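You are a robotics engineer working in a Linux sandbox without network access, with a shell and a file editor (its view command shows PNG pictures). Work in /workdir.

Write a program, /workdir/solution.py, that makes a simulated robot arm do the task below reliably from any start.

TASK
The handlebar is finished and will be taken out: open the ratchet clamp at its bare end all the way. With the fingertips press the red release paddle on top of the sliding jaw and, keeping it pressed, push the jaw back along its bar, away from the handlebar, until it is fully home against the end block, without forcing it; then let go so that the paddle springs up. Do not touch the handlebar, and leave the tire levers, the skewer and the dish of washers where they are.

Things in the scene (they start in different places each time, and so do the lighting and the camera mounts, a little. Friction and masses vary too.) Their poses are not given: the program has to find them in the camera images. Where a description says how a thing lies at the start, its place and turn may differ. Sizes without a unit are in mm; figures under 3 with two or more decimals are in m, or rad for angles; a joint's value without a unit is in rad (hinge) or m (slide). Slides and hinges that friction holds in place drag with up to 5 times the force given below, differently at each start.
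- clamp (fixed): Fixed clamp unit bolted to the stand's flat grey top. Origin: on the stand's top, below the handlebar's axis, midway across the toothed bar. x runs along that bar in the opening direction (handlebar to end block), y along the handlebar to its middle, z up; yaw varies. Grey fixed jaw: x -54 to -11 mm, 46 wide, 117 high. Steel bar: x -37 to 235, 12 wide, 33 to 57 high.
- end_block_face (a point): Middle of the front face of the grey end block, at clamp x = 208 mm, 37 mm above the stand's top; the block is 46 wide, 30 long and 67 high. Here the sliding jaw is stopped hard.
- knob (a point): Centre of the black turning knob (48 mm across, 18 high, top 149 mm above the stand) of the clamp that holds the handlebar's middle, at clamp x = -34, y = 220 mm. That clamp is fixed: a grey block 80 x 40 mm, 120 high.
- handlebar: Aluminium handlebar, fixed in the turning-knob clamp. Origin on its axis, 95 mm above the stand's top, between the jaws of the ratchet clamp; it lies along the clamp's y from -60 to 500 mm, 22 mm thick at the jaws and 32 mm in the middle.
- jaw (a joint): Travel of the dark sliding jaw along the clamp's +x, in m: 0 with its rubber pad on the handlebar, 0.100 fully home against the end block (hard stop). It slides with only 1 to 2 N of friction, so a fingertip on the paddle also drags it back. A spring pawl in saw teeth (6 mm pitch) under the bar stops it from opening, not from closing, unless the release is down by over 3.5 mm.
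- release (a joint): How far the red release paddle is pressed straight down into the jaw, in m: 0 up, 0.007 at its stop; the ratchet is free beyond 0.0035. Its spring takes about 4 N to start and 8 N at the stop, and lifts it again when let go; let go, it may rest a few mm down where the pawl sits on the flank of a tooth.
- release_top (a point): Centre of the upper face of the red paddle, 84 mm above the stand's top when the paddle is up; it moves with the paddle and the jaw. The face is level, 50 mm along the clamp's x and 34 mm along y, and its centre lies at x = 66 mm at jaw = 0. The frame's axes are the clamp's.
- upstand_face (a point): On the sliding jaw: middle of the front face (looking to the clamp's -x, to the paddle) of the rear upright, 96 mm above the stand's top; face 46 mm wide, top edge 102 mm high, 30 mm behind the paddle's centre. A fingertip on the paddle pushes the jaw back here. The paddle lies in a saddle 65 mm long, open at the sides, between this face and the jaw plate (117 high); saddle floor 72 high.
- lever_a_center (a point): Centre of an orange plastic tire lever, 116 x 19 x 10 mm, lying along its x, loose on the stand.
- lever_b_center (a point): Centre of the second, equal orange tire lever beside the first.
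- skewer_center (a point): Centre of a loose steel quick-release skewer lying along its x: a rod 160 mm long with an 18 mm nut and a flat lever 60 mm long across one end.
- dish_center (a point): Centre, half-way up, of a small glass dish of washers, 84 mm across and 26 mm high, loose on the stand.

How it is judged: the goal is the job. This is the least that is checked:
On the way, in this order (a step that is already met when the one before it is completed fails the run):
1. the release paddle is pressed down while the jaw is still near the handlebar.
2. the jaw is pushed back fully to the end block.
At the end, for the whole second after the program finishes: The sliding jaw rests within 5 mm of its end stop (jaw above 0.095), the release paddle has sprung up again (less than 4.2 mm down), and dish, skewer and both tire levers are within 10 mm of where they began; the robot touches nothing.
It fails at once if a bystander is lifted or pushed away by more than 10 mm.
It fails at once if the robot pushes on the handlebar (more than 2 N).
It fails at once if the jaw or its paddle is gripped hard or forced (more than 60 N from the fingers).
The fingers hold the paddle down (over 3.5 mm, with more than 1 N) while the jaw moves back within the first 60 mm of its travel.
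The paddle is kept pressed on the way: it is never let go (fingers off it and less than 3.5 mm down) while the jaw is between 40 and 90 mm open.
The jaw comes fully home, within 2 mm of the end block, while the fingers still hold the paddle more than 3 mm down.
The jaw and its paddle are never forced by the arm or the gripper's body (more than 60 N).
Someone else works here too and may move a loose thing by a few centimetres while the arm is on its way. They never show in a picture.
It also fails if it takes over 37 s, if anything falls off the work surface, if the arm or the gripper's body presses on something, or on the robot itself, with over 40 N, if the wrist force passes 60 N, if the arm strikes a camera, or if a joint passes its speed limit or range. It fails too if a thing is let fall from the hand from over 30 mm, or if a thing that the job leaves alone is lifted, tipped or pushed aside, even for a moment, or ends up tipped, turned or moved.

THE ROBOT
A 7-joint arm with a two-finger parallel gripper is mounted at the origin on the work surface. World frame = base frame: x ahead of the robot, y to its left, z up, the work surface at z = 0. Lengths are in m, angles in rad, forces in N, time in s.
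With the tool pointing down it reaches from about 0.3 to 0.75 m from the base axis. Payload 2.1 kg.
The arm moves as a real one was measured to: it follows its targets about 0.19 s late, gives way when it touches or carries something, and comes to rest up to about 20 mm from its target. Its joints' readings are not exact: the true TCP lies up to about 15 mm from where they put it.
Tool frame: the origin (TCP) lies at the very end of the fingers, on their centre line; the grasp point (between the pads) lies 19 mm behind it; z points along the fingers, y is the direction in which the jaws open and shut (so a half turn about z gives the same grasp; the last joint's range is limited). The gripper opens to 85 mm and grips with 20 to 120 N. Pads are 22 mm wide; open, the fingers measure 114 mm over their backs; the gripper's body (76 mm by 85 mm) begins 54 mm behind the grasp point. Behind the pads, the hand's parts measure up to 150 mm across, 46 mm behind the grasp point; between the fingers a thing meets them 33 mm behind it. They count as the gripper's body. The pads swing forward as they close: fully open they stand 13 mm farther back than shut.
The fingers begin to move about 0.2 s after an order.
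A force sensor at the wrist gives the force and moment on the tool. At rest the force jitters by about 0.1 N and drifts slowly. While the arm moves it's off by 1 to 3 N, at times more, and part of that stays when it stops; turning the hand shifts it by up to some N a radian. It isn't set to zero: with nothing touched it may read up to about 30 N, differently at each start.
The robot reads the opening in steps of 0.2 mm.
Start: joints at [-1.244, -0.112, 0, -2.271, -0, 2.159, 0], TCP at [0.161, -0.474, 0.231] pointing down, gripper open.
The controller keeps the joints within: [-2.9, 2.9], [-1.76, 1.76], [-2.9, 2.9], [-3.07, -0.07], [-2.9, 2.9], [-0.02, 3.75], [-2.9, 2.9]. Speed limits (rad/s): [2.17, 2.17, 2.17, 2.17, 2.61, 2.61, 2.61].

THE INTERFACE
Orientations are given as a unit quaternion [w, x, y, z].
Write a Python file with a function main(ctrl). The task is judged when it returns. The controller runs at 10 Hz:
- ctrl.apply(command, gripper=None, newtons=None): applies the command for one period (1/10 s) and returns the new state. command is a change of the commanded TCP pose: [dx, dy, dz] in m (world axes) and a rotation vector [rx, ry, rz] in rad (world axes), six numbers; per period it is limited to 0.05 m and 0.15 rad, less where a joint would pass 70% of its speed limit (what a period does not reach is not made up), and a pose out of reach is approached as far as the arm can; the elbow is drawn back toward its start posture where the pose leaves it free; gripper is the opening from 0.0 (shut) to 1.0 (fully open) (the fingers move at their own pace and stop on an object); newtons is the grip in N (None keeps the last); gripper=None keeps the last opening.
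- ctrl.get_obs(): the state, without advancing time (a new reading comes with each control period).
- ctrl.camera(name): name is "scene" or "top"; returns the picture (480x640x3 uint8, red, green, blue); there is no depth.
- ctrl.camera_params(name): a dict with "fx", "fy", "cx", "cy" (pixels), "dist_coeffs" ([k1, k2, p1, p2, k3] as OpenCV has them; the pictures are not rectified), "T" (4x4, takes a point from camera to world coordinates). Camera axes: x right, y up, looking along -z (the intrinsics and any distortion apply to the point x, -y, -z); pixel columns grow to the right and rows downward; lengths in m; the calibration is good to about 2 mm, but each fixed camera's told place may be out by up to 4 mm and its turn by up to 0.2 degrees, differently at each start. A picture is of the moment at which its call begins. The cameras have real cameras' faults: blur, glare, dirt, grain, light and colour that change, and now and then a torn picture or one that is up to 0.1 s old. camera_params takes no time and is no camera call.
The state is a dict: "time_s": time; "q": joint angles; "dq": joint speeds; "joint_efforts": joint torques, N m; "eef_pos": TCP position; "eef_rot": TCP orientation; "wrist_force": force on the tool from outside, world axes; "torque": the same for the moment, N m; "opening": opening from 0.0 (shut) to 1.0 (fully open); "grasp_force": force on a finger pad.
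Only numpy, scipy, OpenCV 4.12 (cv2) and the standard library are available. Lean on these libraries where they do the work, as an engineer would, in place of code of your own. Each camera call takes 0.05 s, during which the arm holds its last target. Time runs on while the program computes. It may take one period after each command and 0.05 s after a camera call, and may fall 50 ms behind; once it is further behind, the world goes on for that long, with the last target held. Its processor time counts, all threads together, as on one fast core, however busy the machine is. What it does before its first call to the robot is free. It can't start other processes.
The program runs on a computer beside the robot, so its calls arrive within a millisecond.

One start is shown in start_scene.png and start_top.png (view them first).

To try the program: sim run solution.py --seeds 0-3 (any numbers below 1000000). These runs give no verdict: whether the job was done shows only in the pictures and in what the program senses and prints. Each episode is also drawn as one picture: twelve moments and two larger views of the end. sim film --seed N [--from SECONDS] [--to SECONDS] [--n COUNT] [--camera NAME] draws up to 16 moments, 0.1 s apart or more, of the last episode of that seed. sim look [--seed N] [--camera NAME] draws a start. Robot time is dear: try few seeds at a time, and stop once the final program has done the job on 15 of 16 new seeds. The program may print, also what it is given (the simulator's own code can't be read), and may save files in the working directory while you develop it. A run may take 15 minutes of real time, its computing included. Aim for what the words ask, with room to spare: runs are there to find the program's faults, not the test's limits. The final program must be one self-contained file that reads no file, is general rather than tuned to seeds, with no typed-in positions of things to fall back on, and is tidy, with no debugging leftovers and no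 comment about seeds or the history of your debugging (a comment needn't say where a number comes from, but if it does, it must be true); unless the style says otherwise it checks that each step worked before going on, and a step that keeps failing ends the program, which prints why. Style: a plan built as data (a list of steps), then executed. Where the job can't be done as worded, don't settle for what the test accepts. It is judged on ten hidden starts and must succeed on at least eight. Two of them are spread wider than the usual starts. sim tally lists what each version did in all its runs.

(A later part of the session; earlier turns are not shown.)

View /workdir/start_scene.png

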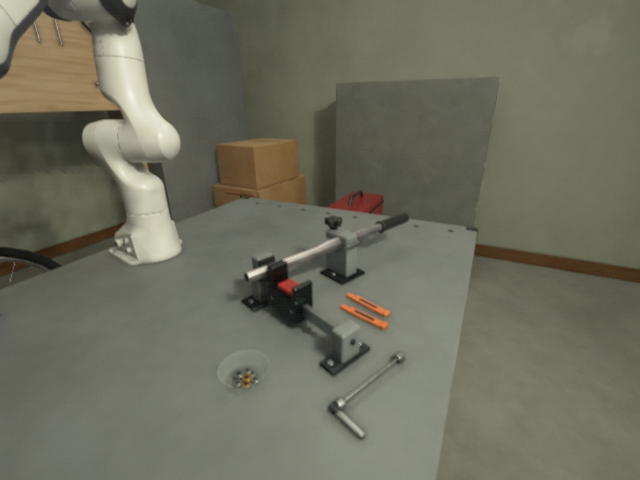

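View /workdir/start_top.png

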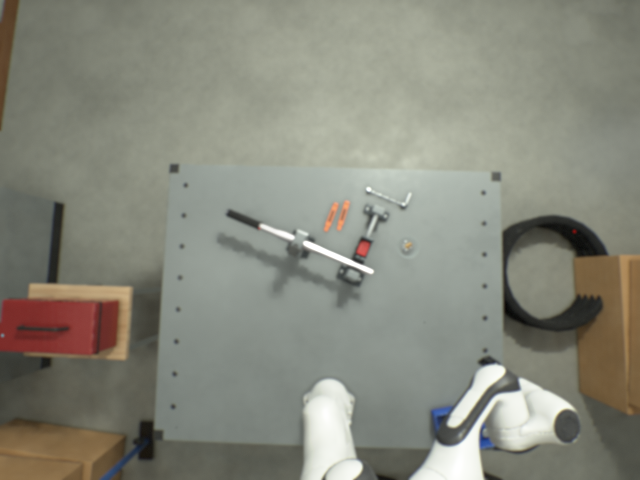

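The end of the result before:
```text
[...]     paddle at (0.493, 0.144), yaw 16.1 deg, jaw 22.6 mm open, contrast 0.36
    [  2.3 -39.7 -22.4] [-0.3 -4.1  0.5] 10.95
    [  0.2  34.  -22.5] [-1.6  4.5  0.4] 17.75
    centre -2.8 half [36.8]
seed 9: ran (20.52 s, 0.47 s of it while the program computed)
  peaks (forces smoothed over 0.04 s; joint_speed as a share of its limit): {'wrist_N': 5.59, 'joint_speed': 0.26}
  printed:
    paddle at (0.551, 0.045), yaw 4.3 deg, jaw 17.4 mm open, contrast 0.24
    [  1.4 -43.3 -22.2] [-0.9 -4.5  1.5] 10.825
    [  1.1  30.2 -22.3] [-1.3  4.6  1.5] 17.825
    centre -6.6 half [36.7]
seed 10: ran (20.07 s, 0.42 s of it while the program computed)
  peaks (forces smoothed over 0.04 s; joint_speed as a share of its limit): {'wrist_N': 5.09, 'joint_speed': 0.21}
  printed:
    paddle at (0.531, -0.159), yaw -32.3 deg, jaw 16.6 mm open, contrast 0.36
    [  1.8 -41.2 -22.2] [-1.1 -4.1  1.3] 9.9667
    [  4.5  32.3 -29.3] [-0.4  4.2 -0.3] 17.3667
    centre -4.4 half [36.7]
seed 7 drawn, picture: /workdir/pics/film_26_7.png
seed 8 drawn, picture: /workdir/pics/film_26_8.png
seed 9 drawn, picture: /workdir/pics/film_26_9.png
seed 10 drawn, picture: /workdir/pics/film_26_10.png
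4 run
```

```bash
cd /workdir; sed 's/^BIAS={}/BIAS={-16:(0,14,0),4:(-15,0,0),7:(15,0,0),18:(27,0,0),-13:(0,27,0),9:(-27,0,0)}/' wrap.txt | cat solution.py - > dev.py; sim run dev.py --seeds 10-15
```

```text
seed 10: ran (22.14 s, 0.64 s of it while the program computed)
  peaks (forces smoothed over 0.04 s; joint_speed as a share of its limit): {'wrist_N': 19.71, 'joint_speed': 0.29}
  printed:
     0.8 s  find the clamp: paddle at (0.531, -0.159), yaw -32.3 deg, jaw 16.6 mm open, contrast 0.36 bias (0, 14, 0)
     5.2 s  hover over the paddle: fingers shut and in place
     9.8 s  press the paddle: met at height 88 mm, gave way 6.4 mm under 12.2 N
    14.1 s  push the jaw home: stopped at 104.4 mm, drag 5.1 N, push 10.5 N, press 15.0 N
    17.0 s  let go: the paddle came up at least 6.0 mm
    18.2 s  lift clear: the hand is above the clamp
    20.3 s  move aside: the camera's view is free
    20.7 s  confirm the jaw is open: the camera sees the jaw 103.9 mm open
    data/r_-159.pkl
seed 11: ran (23.67 s, 0.57 s of it while the program computed)
  peaks (forces smoothed over 0.04 s; joint_speed as a share of its limit): {'wrist_N': 20.95, 'joint_speed': 0.26}
  printed:
     0.8 s  find the clamp: paddle at (0.516, 0.040), yaw -34.6 deg, jaw 3.5 mm open, contrast 0.17 bias (-15, 0, 0)
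     5.7 s  hover over the paddle: fingers shut and in place
    10.3 s  press the paddle: met at height 90 mm, gave way 6.6 mm under 14.6 N
    15.4 s  push the jaw home: stopped at 102.7 mm, drag 5.2 N, push 13.0 N, press 15.6 N
    18.2 s  let go: the paddle came up at least 6.5 mm
    19.4 s  lift clear: the hand is above the clamp
    21.9 s  move aside: the camera's view is free
    22.2 s  confirm the jaw is open: the camera sees the jaw 115.7 mm open
    data/r_40.pkl
seed 12: ran (23.48 s, 0.63 s of it while the program computed)
  peaks (forces smoothed over 0.04 s; joint_speed as a share of its limit): {'wrist_N': 18.57, 'joint_speed': 0.28}
  printed:
     0.8 s  find the clamp: paddle at (0.540, 0.067), yaw -34.2 deg, jaw 8.8 mm open, contrast 0.40 bias (15, 0, 0)
     5.8 s  hover over the paddle: fingers shut and in place
    10.4 s  press the paddle: met at height 88 mm, gave way 6.2 mm under 12.6 N
    14.6 s  push the jaw home: stopped at 100.7 mm, drag 3.5 N, push 8.6 N, press 15.2 N
    17.5 s  let go: the paddle came up at least 6.1 mm
    18.7 s  lift clear: the hand is above the clamp
    21.4 s  move aside: the camera's view is free
    21.7 s  confirm the jaw is open FAILED: the camera sees the jaw 85.3 mm open
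    22.0 s  confirm the jaw is open FAILED: the camera sees the jaw 85.3 mm open
    Giving up: could not confirm the jaw is open: the camera sees the jaw 85.3 mm open
    data/r_67.pkl
seed 13: ran (32.71 s, 0.66 s of it while the program computed)
  peaks (forces smoothed over 0.04 s; joint_speed as a share of its limit): {'wrist_N': 19.69, 'joint_speed': 0.37}
  printed:
     0.7 s  find the clamp: paddle at (0.568, 0.185), yaw -26.3 deg, jaw 1.7 mm open, contrast 0.26 bias (27, 0, 0)
     6.1 s  hover over the paddle: fingers shut and in place
    12.0 s  press the paddle FAILED: the fingers missed the paddle (met at height 106 mm, gave way 1.0 mm under 15.1 N)
    14.3 s  hover over the paddle: fingers shut and in place
    19.0 s  press the paddle: met at height 89 mm, gave way 6.8 mm under 11.4 N
    23.5 s  push the jaw home: stopped at 100.5 mm, drag 5.2 N, push 10.7 N, press 15.0 N
    26.2 s  let go: the paddle came up at least 6.2 mm
    27.4 s  lift clear: the hand is above the clamp
    30.6 s  move aside: the camera's view is free
    30.9 s  confirm the jaw is open FAILED: the camera sees the jaw 73.9 mm open
    31.3 s  confirm the jaw is open FAILED: the camera sees the jaw 73.9 mm open
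    Giving up: could not confirm the jaw is open: the camera sees the jaw 73.9 mm open
    data/r_185.pkl
seed 14: ran (36.25 s, 0.4 s of it while the program computed)
  peaks (forces smoothed over 0.04 s; joint_speed as a share of its limit): {'wrist_N': 19.81, 'joint_speed': 0.23}
  printed:
     0.7 s  find the clamp: paddle at (0.528, -0.131), yaw -8.3 deg, jaw 13.5 mm open, contrast 0.30 bias (0, 27, 0)
     5.2 s  hover over the paddle: fingers shut and in place
    11.6 s  press the paddle FAILED: the fingers missed the paddle (met at height 58 mm, gave way 0.0 mm under 0.9 N)
    13.8 s  hover over the paddle: fingers shut and in place
    19.9 s  press the paddle FAILED: the fingers missed the paddle (met at height 59 mm, gave way 0.0 mm under -0.1 N)
    22.4 s  hover over the paddle: fingers shut and in place
    26.8 s  press the paddle: met at height 89 mm, gave way 7.3 mm under 12.0 N
    30.7 s  push the jaw home: stopped at 97.9 mm, drag 4.9 N, push 10.2 N, press 15.5 N
    33.6 s  let go: the paddle came up at least 6.5 mm
    34.8 s  lift clear: the hand is above the clamp
    34.8 s  move aside FAILED: time is running out
    Giving up: could not move aside: time is running out
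    data/r_-131.pkl
seed 15: ran (30.44 s, 0.54 s of it while the program computed)
  peaks (forces smoothed over 0.04 s; joint_speed as a share of its limit): {'wrist_N': 17.57, 'joint_speed': 0.34}
  printed:
     0.7 s  find the clamp: paddle at (0.591, 0.091), yaw -25.8 deg, jaw 13.2 mm open, contrast 0.35 bias (-27, 0, 0)
     5.9 s  hover over the paddle: fingers shut and in place
    11.0 s  press the paddle FAILED: the fingers missed the paddle (met at height 123 mm, gave way 1.0 mm under 16.4 N)
    13.4 s  hover over the paddle: fingers shut and in place
    18.1 s  press the paddle: met at height 90 mm, gave way 7.4 mm under 13.2 N
    21.6 s  push the jaw home: stopped at 97.0 mm, drag 1.6 N, push 6.7 N, press 15.3 N
    24.4 s  let go: the paddle came up at least 6.3 mm
    25.6 s  lift clear: the hand is above the clamp
    28.6 s  move aside: the camera's view is free
    29.0 s  confirm the jaw is open: the camera sees the jaw 126.0 mm open
    data/r_91.pkl
seed 10 drawn, picture: /workdir/pics/film_32_10.png
seed 11 drawn, picture: /workdir/pics/film_32_11.png
seed 12 drawn, picture: /workdir/pics/film_32_12.png
seed 13 drawn, picture: /workdir/pics/film_32_13.png
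seed 14 drawn, picture: /workdir/pics/film_32_14.png
seed 15 drawn, picture: /workdir/pics/film_32_15.png
6 run
```

```bash
cd /workdir; python3 - <<'E'
s=open('solution.py').read()
a=s.index('def main')
s=s[:a]+'''def withdraw(job):
    """After giving up, take the fingers off and out of the clamp."""
    if job.free_lead is not None:
        lift_off(job)
    climb = PADDLE_Z + HOVER_HEIGHT - job.arm.position[2]
    if climb > 0:
        job.arm.glide(climb * UP, shortest=0.6)


def main(ctrl):
    job = Job(ctrl)
    if not execute(PLAN, job):
        withdraw(job)
'''
open('solution.py','w').write(s)
E
sim run solution.py --seeds 100-107 | grep -Ev "hover over the paddle:|lift clear:|move aside:"
```

```text
seed 100: ran (20.87 s, 0.47 s of it while the program computed)
  peaks (forces smoothed over 0.04 s; joint_speed as a share of its limit): {'wrist_N': 19.48, 'joint_speed': 0.24}
  printed:
     0.6 s  find the clamp: paddle at (0.487, -0.055), yaw -42.8 deg, jaw 28.5 mm open, contrast 0.40
     9.3 s  press the paddle: met at height 87 mm, gave way 5.7 mm under 13.8 N
    13.1 s  push the jaw home: stopped at 105.1 mm, drag 5.4 N, push 10.6 N, press 15.6 N
    15.9 s  let go: the paddle came up at least 6.6 mm
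    19.6 s  confirm the jaw is open: the camera sees the jaw 104.1 mm open
seed 101: ran (21.34 s, 0.44 s of it while the program computed)
  peaks (forces smoothed over 0.04 s; joint_speed as a share of its limit): {'wrist_N': 18.39, 'joint_speed': 0.24}
  printed:
     0.6 s  find the clamp: paddle at (0.498, -0.083), yaw -20.0 deg, jaw 7.7 mm open, contrast 0.41
     9.3 s  press the paddle: met at height 87 mm, gave way 5.6 mm under 9.5 N
    13.4 s  push the jaw home: stopped at 100.7 mm, drag 3.2 N, push 8.4 N, press 15.4 N
    16.3 s  let go: the paddle came up at least 6.0 mm
    20.0 s  confirm the jaw is open: the camera sees the jaw 99.7 mm open
seed 102: ran (21.82 s, 0.52 s of it while the program computed)
  peaks (forces smoothed over 0.04 s; joint_speed as a share of its limit): {'wrist_N': 18.35, 'joint_speed': 0.25}
  printed:
     0.7 s  find the clamp: paddle at (0.513, 0.018), yaw -27.2 deg, jaw 17.1 mm open, contrast 0.35
     9.9 s  press the paddle: met at height 88 mm, gave way 6.1 mm under 11.4 N
    13.7 s  push the jaw home: stopped at 100.6 mm, drag 3.7 N, push 9.2 N, press 15.0 N
    16.5 s  let go: the paddle came up at least 6.6 mm
    20.5 s  confirm the jaw is open: the camera sees the jaw 100.5 mm open
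seed 103: ran (21.51 s, 0.61 s of it while the program computed)
  peaks (forces smoothed over 0.04 s; joint_speed as a share of its limit): {'wrist_N': 19.8, 'joint_speed': 0.25}
  printed:
     0.8 s  find the clamp: paddle at (0.504, -0.102), yaw 2.7 deg, jaw 23.8 mm open, contrast 0.32
     9.6 s  press the paddle: met at height 90 mm, gave way 8.3 mm under 12.4 N
    13.5 s  push the jaw home: stopped at 102.9 mm, drag 5.1 N, push 10.5 N, press 15.4 N
    16.4 s  let go: the paddle came up at least 5.9 mm
    20.2 s  confirm the jaw is open: the camera sees the jaw 102.8 mm open
seed 104: ran (22.46 s, 0.56 s of it while the program computed)
  peaks (forces smoothed over 0.04 s; joint_speed as a share of its limit): {'wrist_N': 18.04, 'joint_speed': 0.27}
  printed:
     0.7 s  find the clamp: paddle at (0.505, 0.041), yaw -15.5 deg, jaw 10.3 mm open, contrast 0.42
    10.2 s  press the paddle: met at height 90 mm, gave way 8.2 mm under 12.8 N
    14.1 s  push the jaw home: stopped at 101.1 mm, drag 2.2 N, push 7.7 N, press 15.8 N
    17.0 s  let go: the paddle came up at least 6.6 mm
    21.2 s  confirm the jaw is open: the camera sees the jaw 100.3 mm open
seed 105: ran (22.63 s, 0.53 s of it while the program computed)
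  peaks (forces smoothed over 0.04 s; joint_speed as a share of its limit): {'wrist_N': 20.44, 'joint_speed': 0.27}
  printed:
     0.7 s  find the clamp: paddle at (0.519, 0.032), yaw 5.8 deg, jaw 7.7 mm open, contrast 0.35
    10.0 s  press the paddle: met at height 90 mm, gave way 8.3 mm under 12.9 N
    14.2 s  push the jaw home: stopped at 98.4 mm, drag 6.1 N, push 11.4 N, press 15.6 N
    17.1 s  let go: the paddle came up at least 6.3 mm
    21.3 s  confirm the jaw is open: the camera sees the jaw 97.9 mm open
seed 106: ran (21.88 s, 0.58 s of it while the program computed)
  peaks (forces smoothed over 0.04 s; joint_speed as a share of its limit): {'wrist_N': 18.05, 'joint_speed': 0.26}
  printed:
     0.8 s  find the clamp: paddle at (0.540, -0.055), yaw -9.8 deg, jaw 23.3 mm open, contrast 0.50
    10.2 s  press the paddle: met at height 88 mm, gave way 6.0 mm under 13.2 N
    13.6 s  push the jaw home: stopped at 99.3 mm, drag 1.9 N, push 7.0 N, press 15.8 N
    16.6 s  let go: the paddle came up at least 6.2 mm
    20.6 s  confirm the jaw is open: the camera sees the jaw 99.6 mm open
seed 107: ran (21.72 s, 0.23 s of it while the program computed)
  peaks (forces smoothed over 0.04 s; joint_speed as a share of its limit): {'wrist_N': 20.31, 'joint_speed': 0.28}
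  printed:
     0.4 s  find the clamp: paddle at (0.536, -0.083), yaw 0.5 deg, jaw 11.2 mm open, contrast 0.40
     9.4 s  press the paddle: met at height 88 mm, gave way 6.0 mm under 12.8 N
    13.6 s  push the jaw home: stopped at 99.3 mm, drag 5.8 N, push 11.5 N, press 15.4 N
    16.5 s  let go: the paddle came up at least 6.4 mm
    20.4 s  confirm the jaw is open: the camera sees the jaw 100.3 mm open
seed 100 drawn, picture: /workdir/pics/film_40_100.png
seed 101 drawn, picture: /workdir/pics/film_40_101.png
seed 102 drawn, picture: /workdir/pics/film_40_102.png
seed 103 drawn, picture: /workdir/pics/film_40_103.png
seed 104 drawn, picture: /workdir/pics/film_40_104.png
seed 105 drawn, picture: /workdir/pics/film_40_105.png
seed 106 drawn, picture: /workdir/pics/film_40_106.png
seed 107 drawn, picture: /workdir/pics/film_40_107.png
8 run
```

```bash
cd /workdir; sim run solution.py --seeds 108-115 | grep -Ev "hover over the paddle:|lift clear:|move aside:|drawn|printed"; sim tally; python3 - <<'E'
import cv2,glob,numpy as np
t=[cv2.resize(cv2.imread(sorted(glob.glob(f'pics/film_*_{s}.png'))[-1])[855:1085,760:1060],None,fx=1.5,fy=1.5,interpolation=cv2.INTER_CUBIC) for s in range(100,116)]
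cv2.imwrite('z.png',np.vstack([np.hstack(t[i:i+4]) for i in range(0,16,4)]))
E
```

View /workdir/z.png

```text
seed 108: ran (22.94 s, 0.54 s of it while the program computed)
  peaks (forces smoothed over 0.04 s; joint_speed as a share of its limit): {'wrist_N': 19.22, 'joint_speed': 0.31}
     0.7 s  find the clamp: paddle at (0.549, 0.046), yaw 5.1 deg, jaw 1.7 mm open, contrast 0.34
    10.2 s  press the paddle: met at height 88 mm, gave way 6.4 mm under 12.4 N
    14.3 s  push the jaw home: stopped at 95.9 mm, drag 4.4 N, push 9.6 N, press 15.1 N
    17.2 s  let go: the paddle came up at least 6.1 mm
    21.6 s  confirm the jaw is open: the camera sees the jaw 97.5 mm open
seed 109: ran (22.29 s, 0.49 s of it while the program computed)
  peaks (forces smoothed over 0.04 s; joint_speed as a share of its limit): {'wrist_N': 19.74, 'joint_speed': 0.29}
     0.7 s  find the clamp: paddle at (0.564, -0.036), yaw -29.8 deg, jaw 14.5 mm open, contrast 0.37
    10.0 s  press the paddle: met at height 88 mm, gave way 6.4 mm under 12.8 N
    14.1 s  push the jaw home: stopped at 100.1 mm, drag 4.9 N, push 10.5 N, press 15.3 N
    17.0 s  let go: the paddle came up at least 6.2 mm
    21.0 s  confirm the jaw is open: the camera sees the jaw 99.4 mm open
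seed 110: ran (22.76 s, 0.56 s of it while the program computed)
  peaks (forces smoothed over 0.04 s; joint_speed as a share of its limit): {'wrist_N': 20.13, 'joint_speed': 0.29}
     0.7 s  find the clamp: paddle at (0.537, -0.004), yaw 6.4 deg, jaw 6.9 mm open, contrast 0.39
     9.9 s  press the paddle: met at height 88 mm, gave way 6.0 mm under 13.0 N
    14.3 s  push the jaw home: stopped at 101.3 mm, drag 5.3 N, push 10.7 N, press 15.1 N
    17.2 s  let go: the paddle came up at least 5.9 mm
    21.5 s  confirm the jaw is open: the camera sees the jaw 101.1 mm open
seed 111: ran (22.55 s, 0.55 s of it while the program computed)
  peaks (forces smoothed over 0.04 s; joint_speed as a share of its limit): {'wrist_N': 20.36, 'joint_speed': 0.33}
     0.7 s  find the clamp: paddle at (0.588, -0.005), yaw 4.2 deg, jaw 19.7 mm open, contrast 0.38
    10.0 s  press the paddle: met at height 88 mm, gave way 6.1 mm under 12.5 N
    14.0 s  push the jaw home: stopped at 100.9 mm, drag 6.2 N, push 11.5 N, press 15.0 N
    16.9 s  let go: the paddle came up at least 6.3 mm
    21.2 s  confirm the jaw is open: the camera sees the jaw 100.8 mm open
seed 112: ran (22.11 s, 0.51 s of it while the program computed)
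  peaks (forces smoothed over 0.04 s; joint_speed as a share of its limit): {'wrist_N': 17.42, 'joint_speed': 0.27}
     0.7 s  find the clamp: paddle at (0.475, 0.027), yaw -23.1 deg, jaw 0.5 mm open, contrast 0.43
     9.8 s  press the paddle: met at height 87 mm, gave way 5.7 mm under 9.8 N
    13.9 s  push the jaw home: stopped at 99.0 mm, drag 1.7 N, push 7.1 N, press 15.2 N
    16.8 s  let go: the paddle came up at least 6.3 mm
    20.8 s  confirm the jaw is open: the camera sees the jaw 98.7 mm open
seed 113: ran (22.02 s, 0.53 s of it while the program computed)
  peaks (forces smoothed over 0.04 s; joint_speed as a share of its limit): {'wrist_N': 19.75, 'joint_speed': 0.32}
     0.7 s  find the clamp: paddle at (0.558, -0.198), yaw 11.6 deg, jaw 14.5 mm open, contrast 0.37
     9.6 s  press the paddle: met at height 88 mm, gave way 5.9 mm under 11.9 N
    13.9 s  push the jaw home: stopped at 103.7 mm, drag 5.1 N, push 10.2 N, press 15.1 N
    16.9 s  let go: the paddle came up at least 6.8 mm
    20.7 s  confirm the jaw is open: the camera sees the jaw 102.9 mm open
seed 114: ran (21.77 s, 0.47 s of it while the program computed)
  peaks (forces smoothed over 0.04 s; joint_speed as a share of its limit): {'wrist_N': 18.73, 'joint_speed': 0.35}
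     0.6 s  find the clamp: paddle at (0.578, -0.203), yaw 16.9 deg, jaw 15.1 mm open, contrast 0.36
     9.6 s  press the paddle: met at height 90 mm, gave way 8.2 mm under 11.2 N
    13.6 s  push the jaw home: stopped at 100.5 mm, drag 3.6 N, push 9.1 N, press 15.0 N
    16.6 s  let go: the paddle came up at least 6.4 mm
    20.5 s  confirm the jaw is open: the camera sees the jaw 99.9 mm open
seed 115: ran (22.48 s, 0.48 s of it while the program computed)
  peaks (forces smoothed over 0.04 s; joint_speed as a share of its limit): {'wrist_N': 20.22, 'joint_speed': 0.28}
     0.7 s  find the clamp: paddle at (0.536, -0.055), yaw -18.7 deg, jaw -2.3 mm open, contrast 0.42
     9.7 s  press the paddle: met at height 88 mm, gave way 6.1 mm under 13.1 N
    14.3 s  push the jaw home: stopped at 100.5 mm, drag 5.3 N, push 11.0 N, press 15.4 N
    17.2 s  let go: the paddle came up at least 6.1 mm
    21.2 s  confirm the jaw is open: the camera sees the jaw 101.1 mm open
8 run
version 1, grab.py: 4 runs, on seeds 0-3; peak wrist force 0 N, highest fall 0 mm, largest shift of a thing to be left alone 0 mm
version 2, grab.py: 12 runs, on seeds 4-15; peak wrist force 0 N, highest fall 0 mm, largest shift of a thing to be left alone 0 mm
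version 3, exp.py: 2 runs, on seeds 3-4; peak wrist force 26 N, highest fall 0 mm, largest shift of a thing to be left alone 0 mm
version 4, dev.py: 4 runs, on seeds 5-8; peak wrist force 20 N, highest fall 0 mm, largest shift of a thing to be left alone 0 mm
version 5, dev.py: 4 runs, on seeds 7-10; peak wrist force 6 N, highest fall 0 mm, largest shift of a thing to be left alone 0 mm
version 6, dev.py: 6 runs, on seeds 10-15; peak wrist force 21 N, highest fall 0 mm, largest shift of a thing to be left alone 0 mm
version 7, solution.py as it stands: 16 runs, on seeds 100-115; peak wrist force 20 N, highest fall 0 mm, largest shift of a thing to be left alone 0 mm
```

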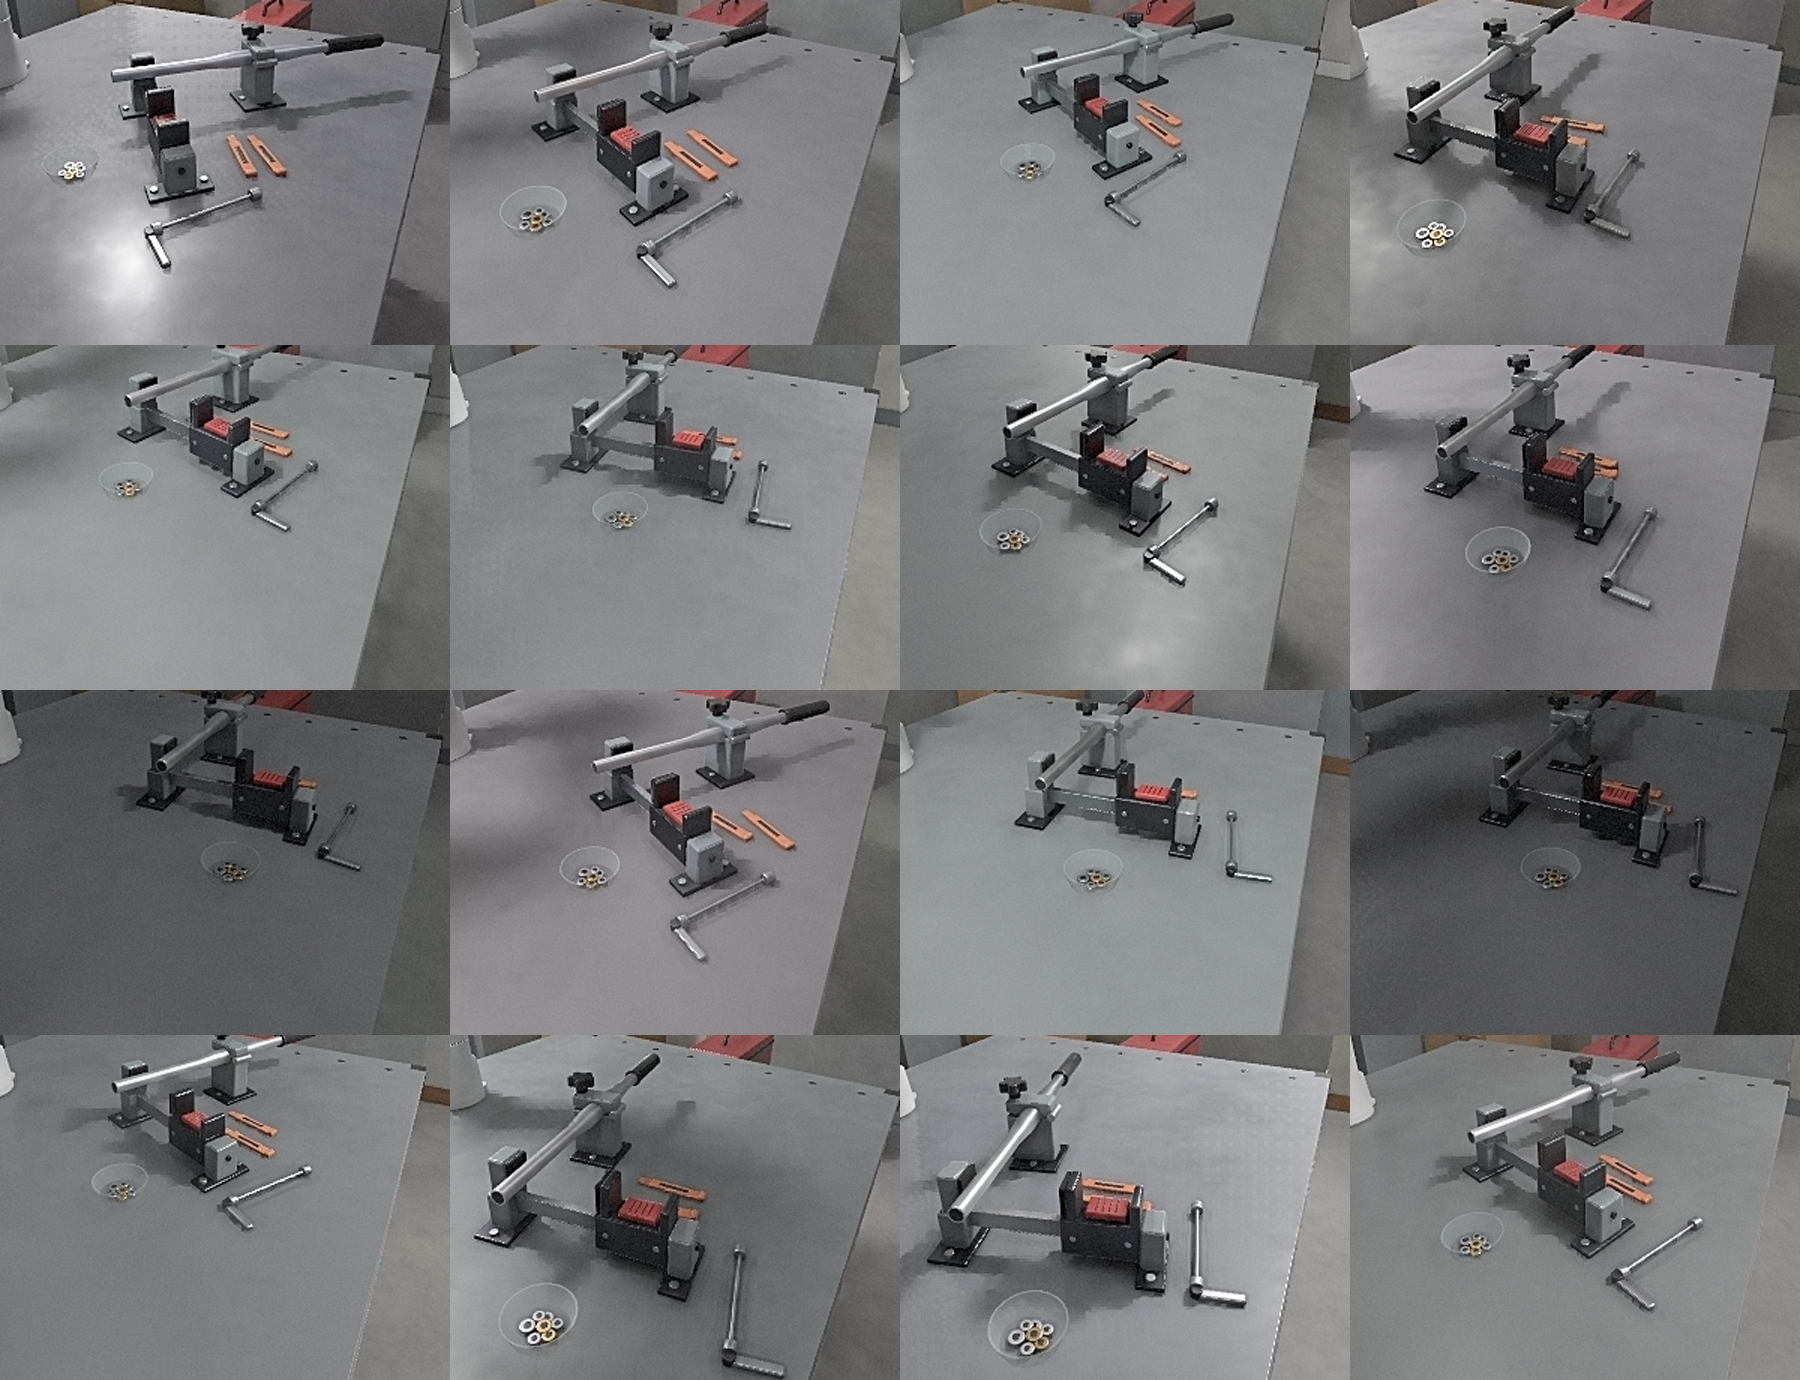

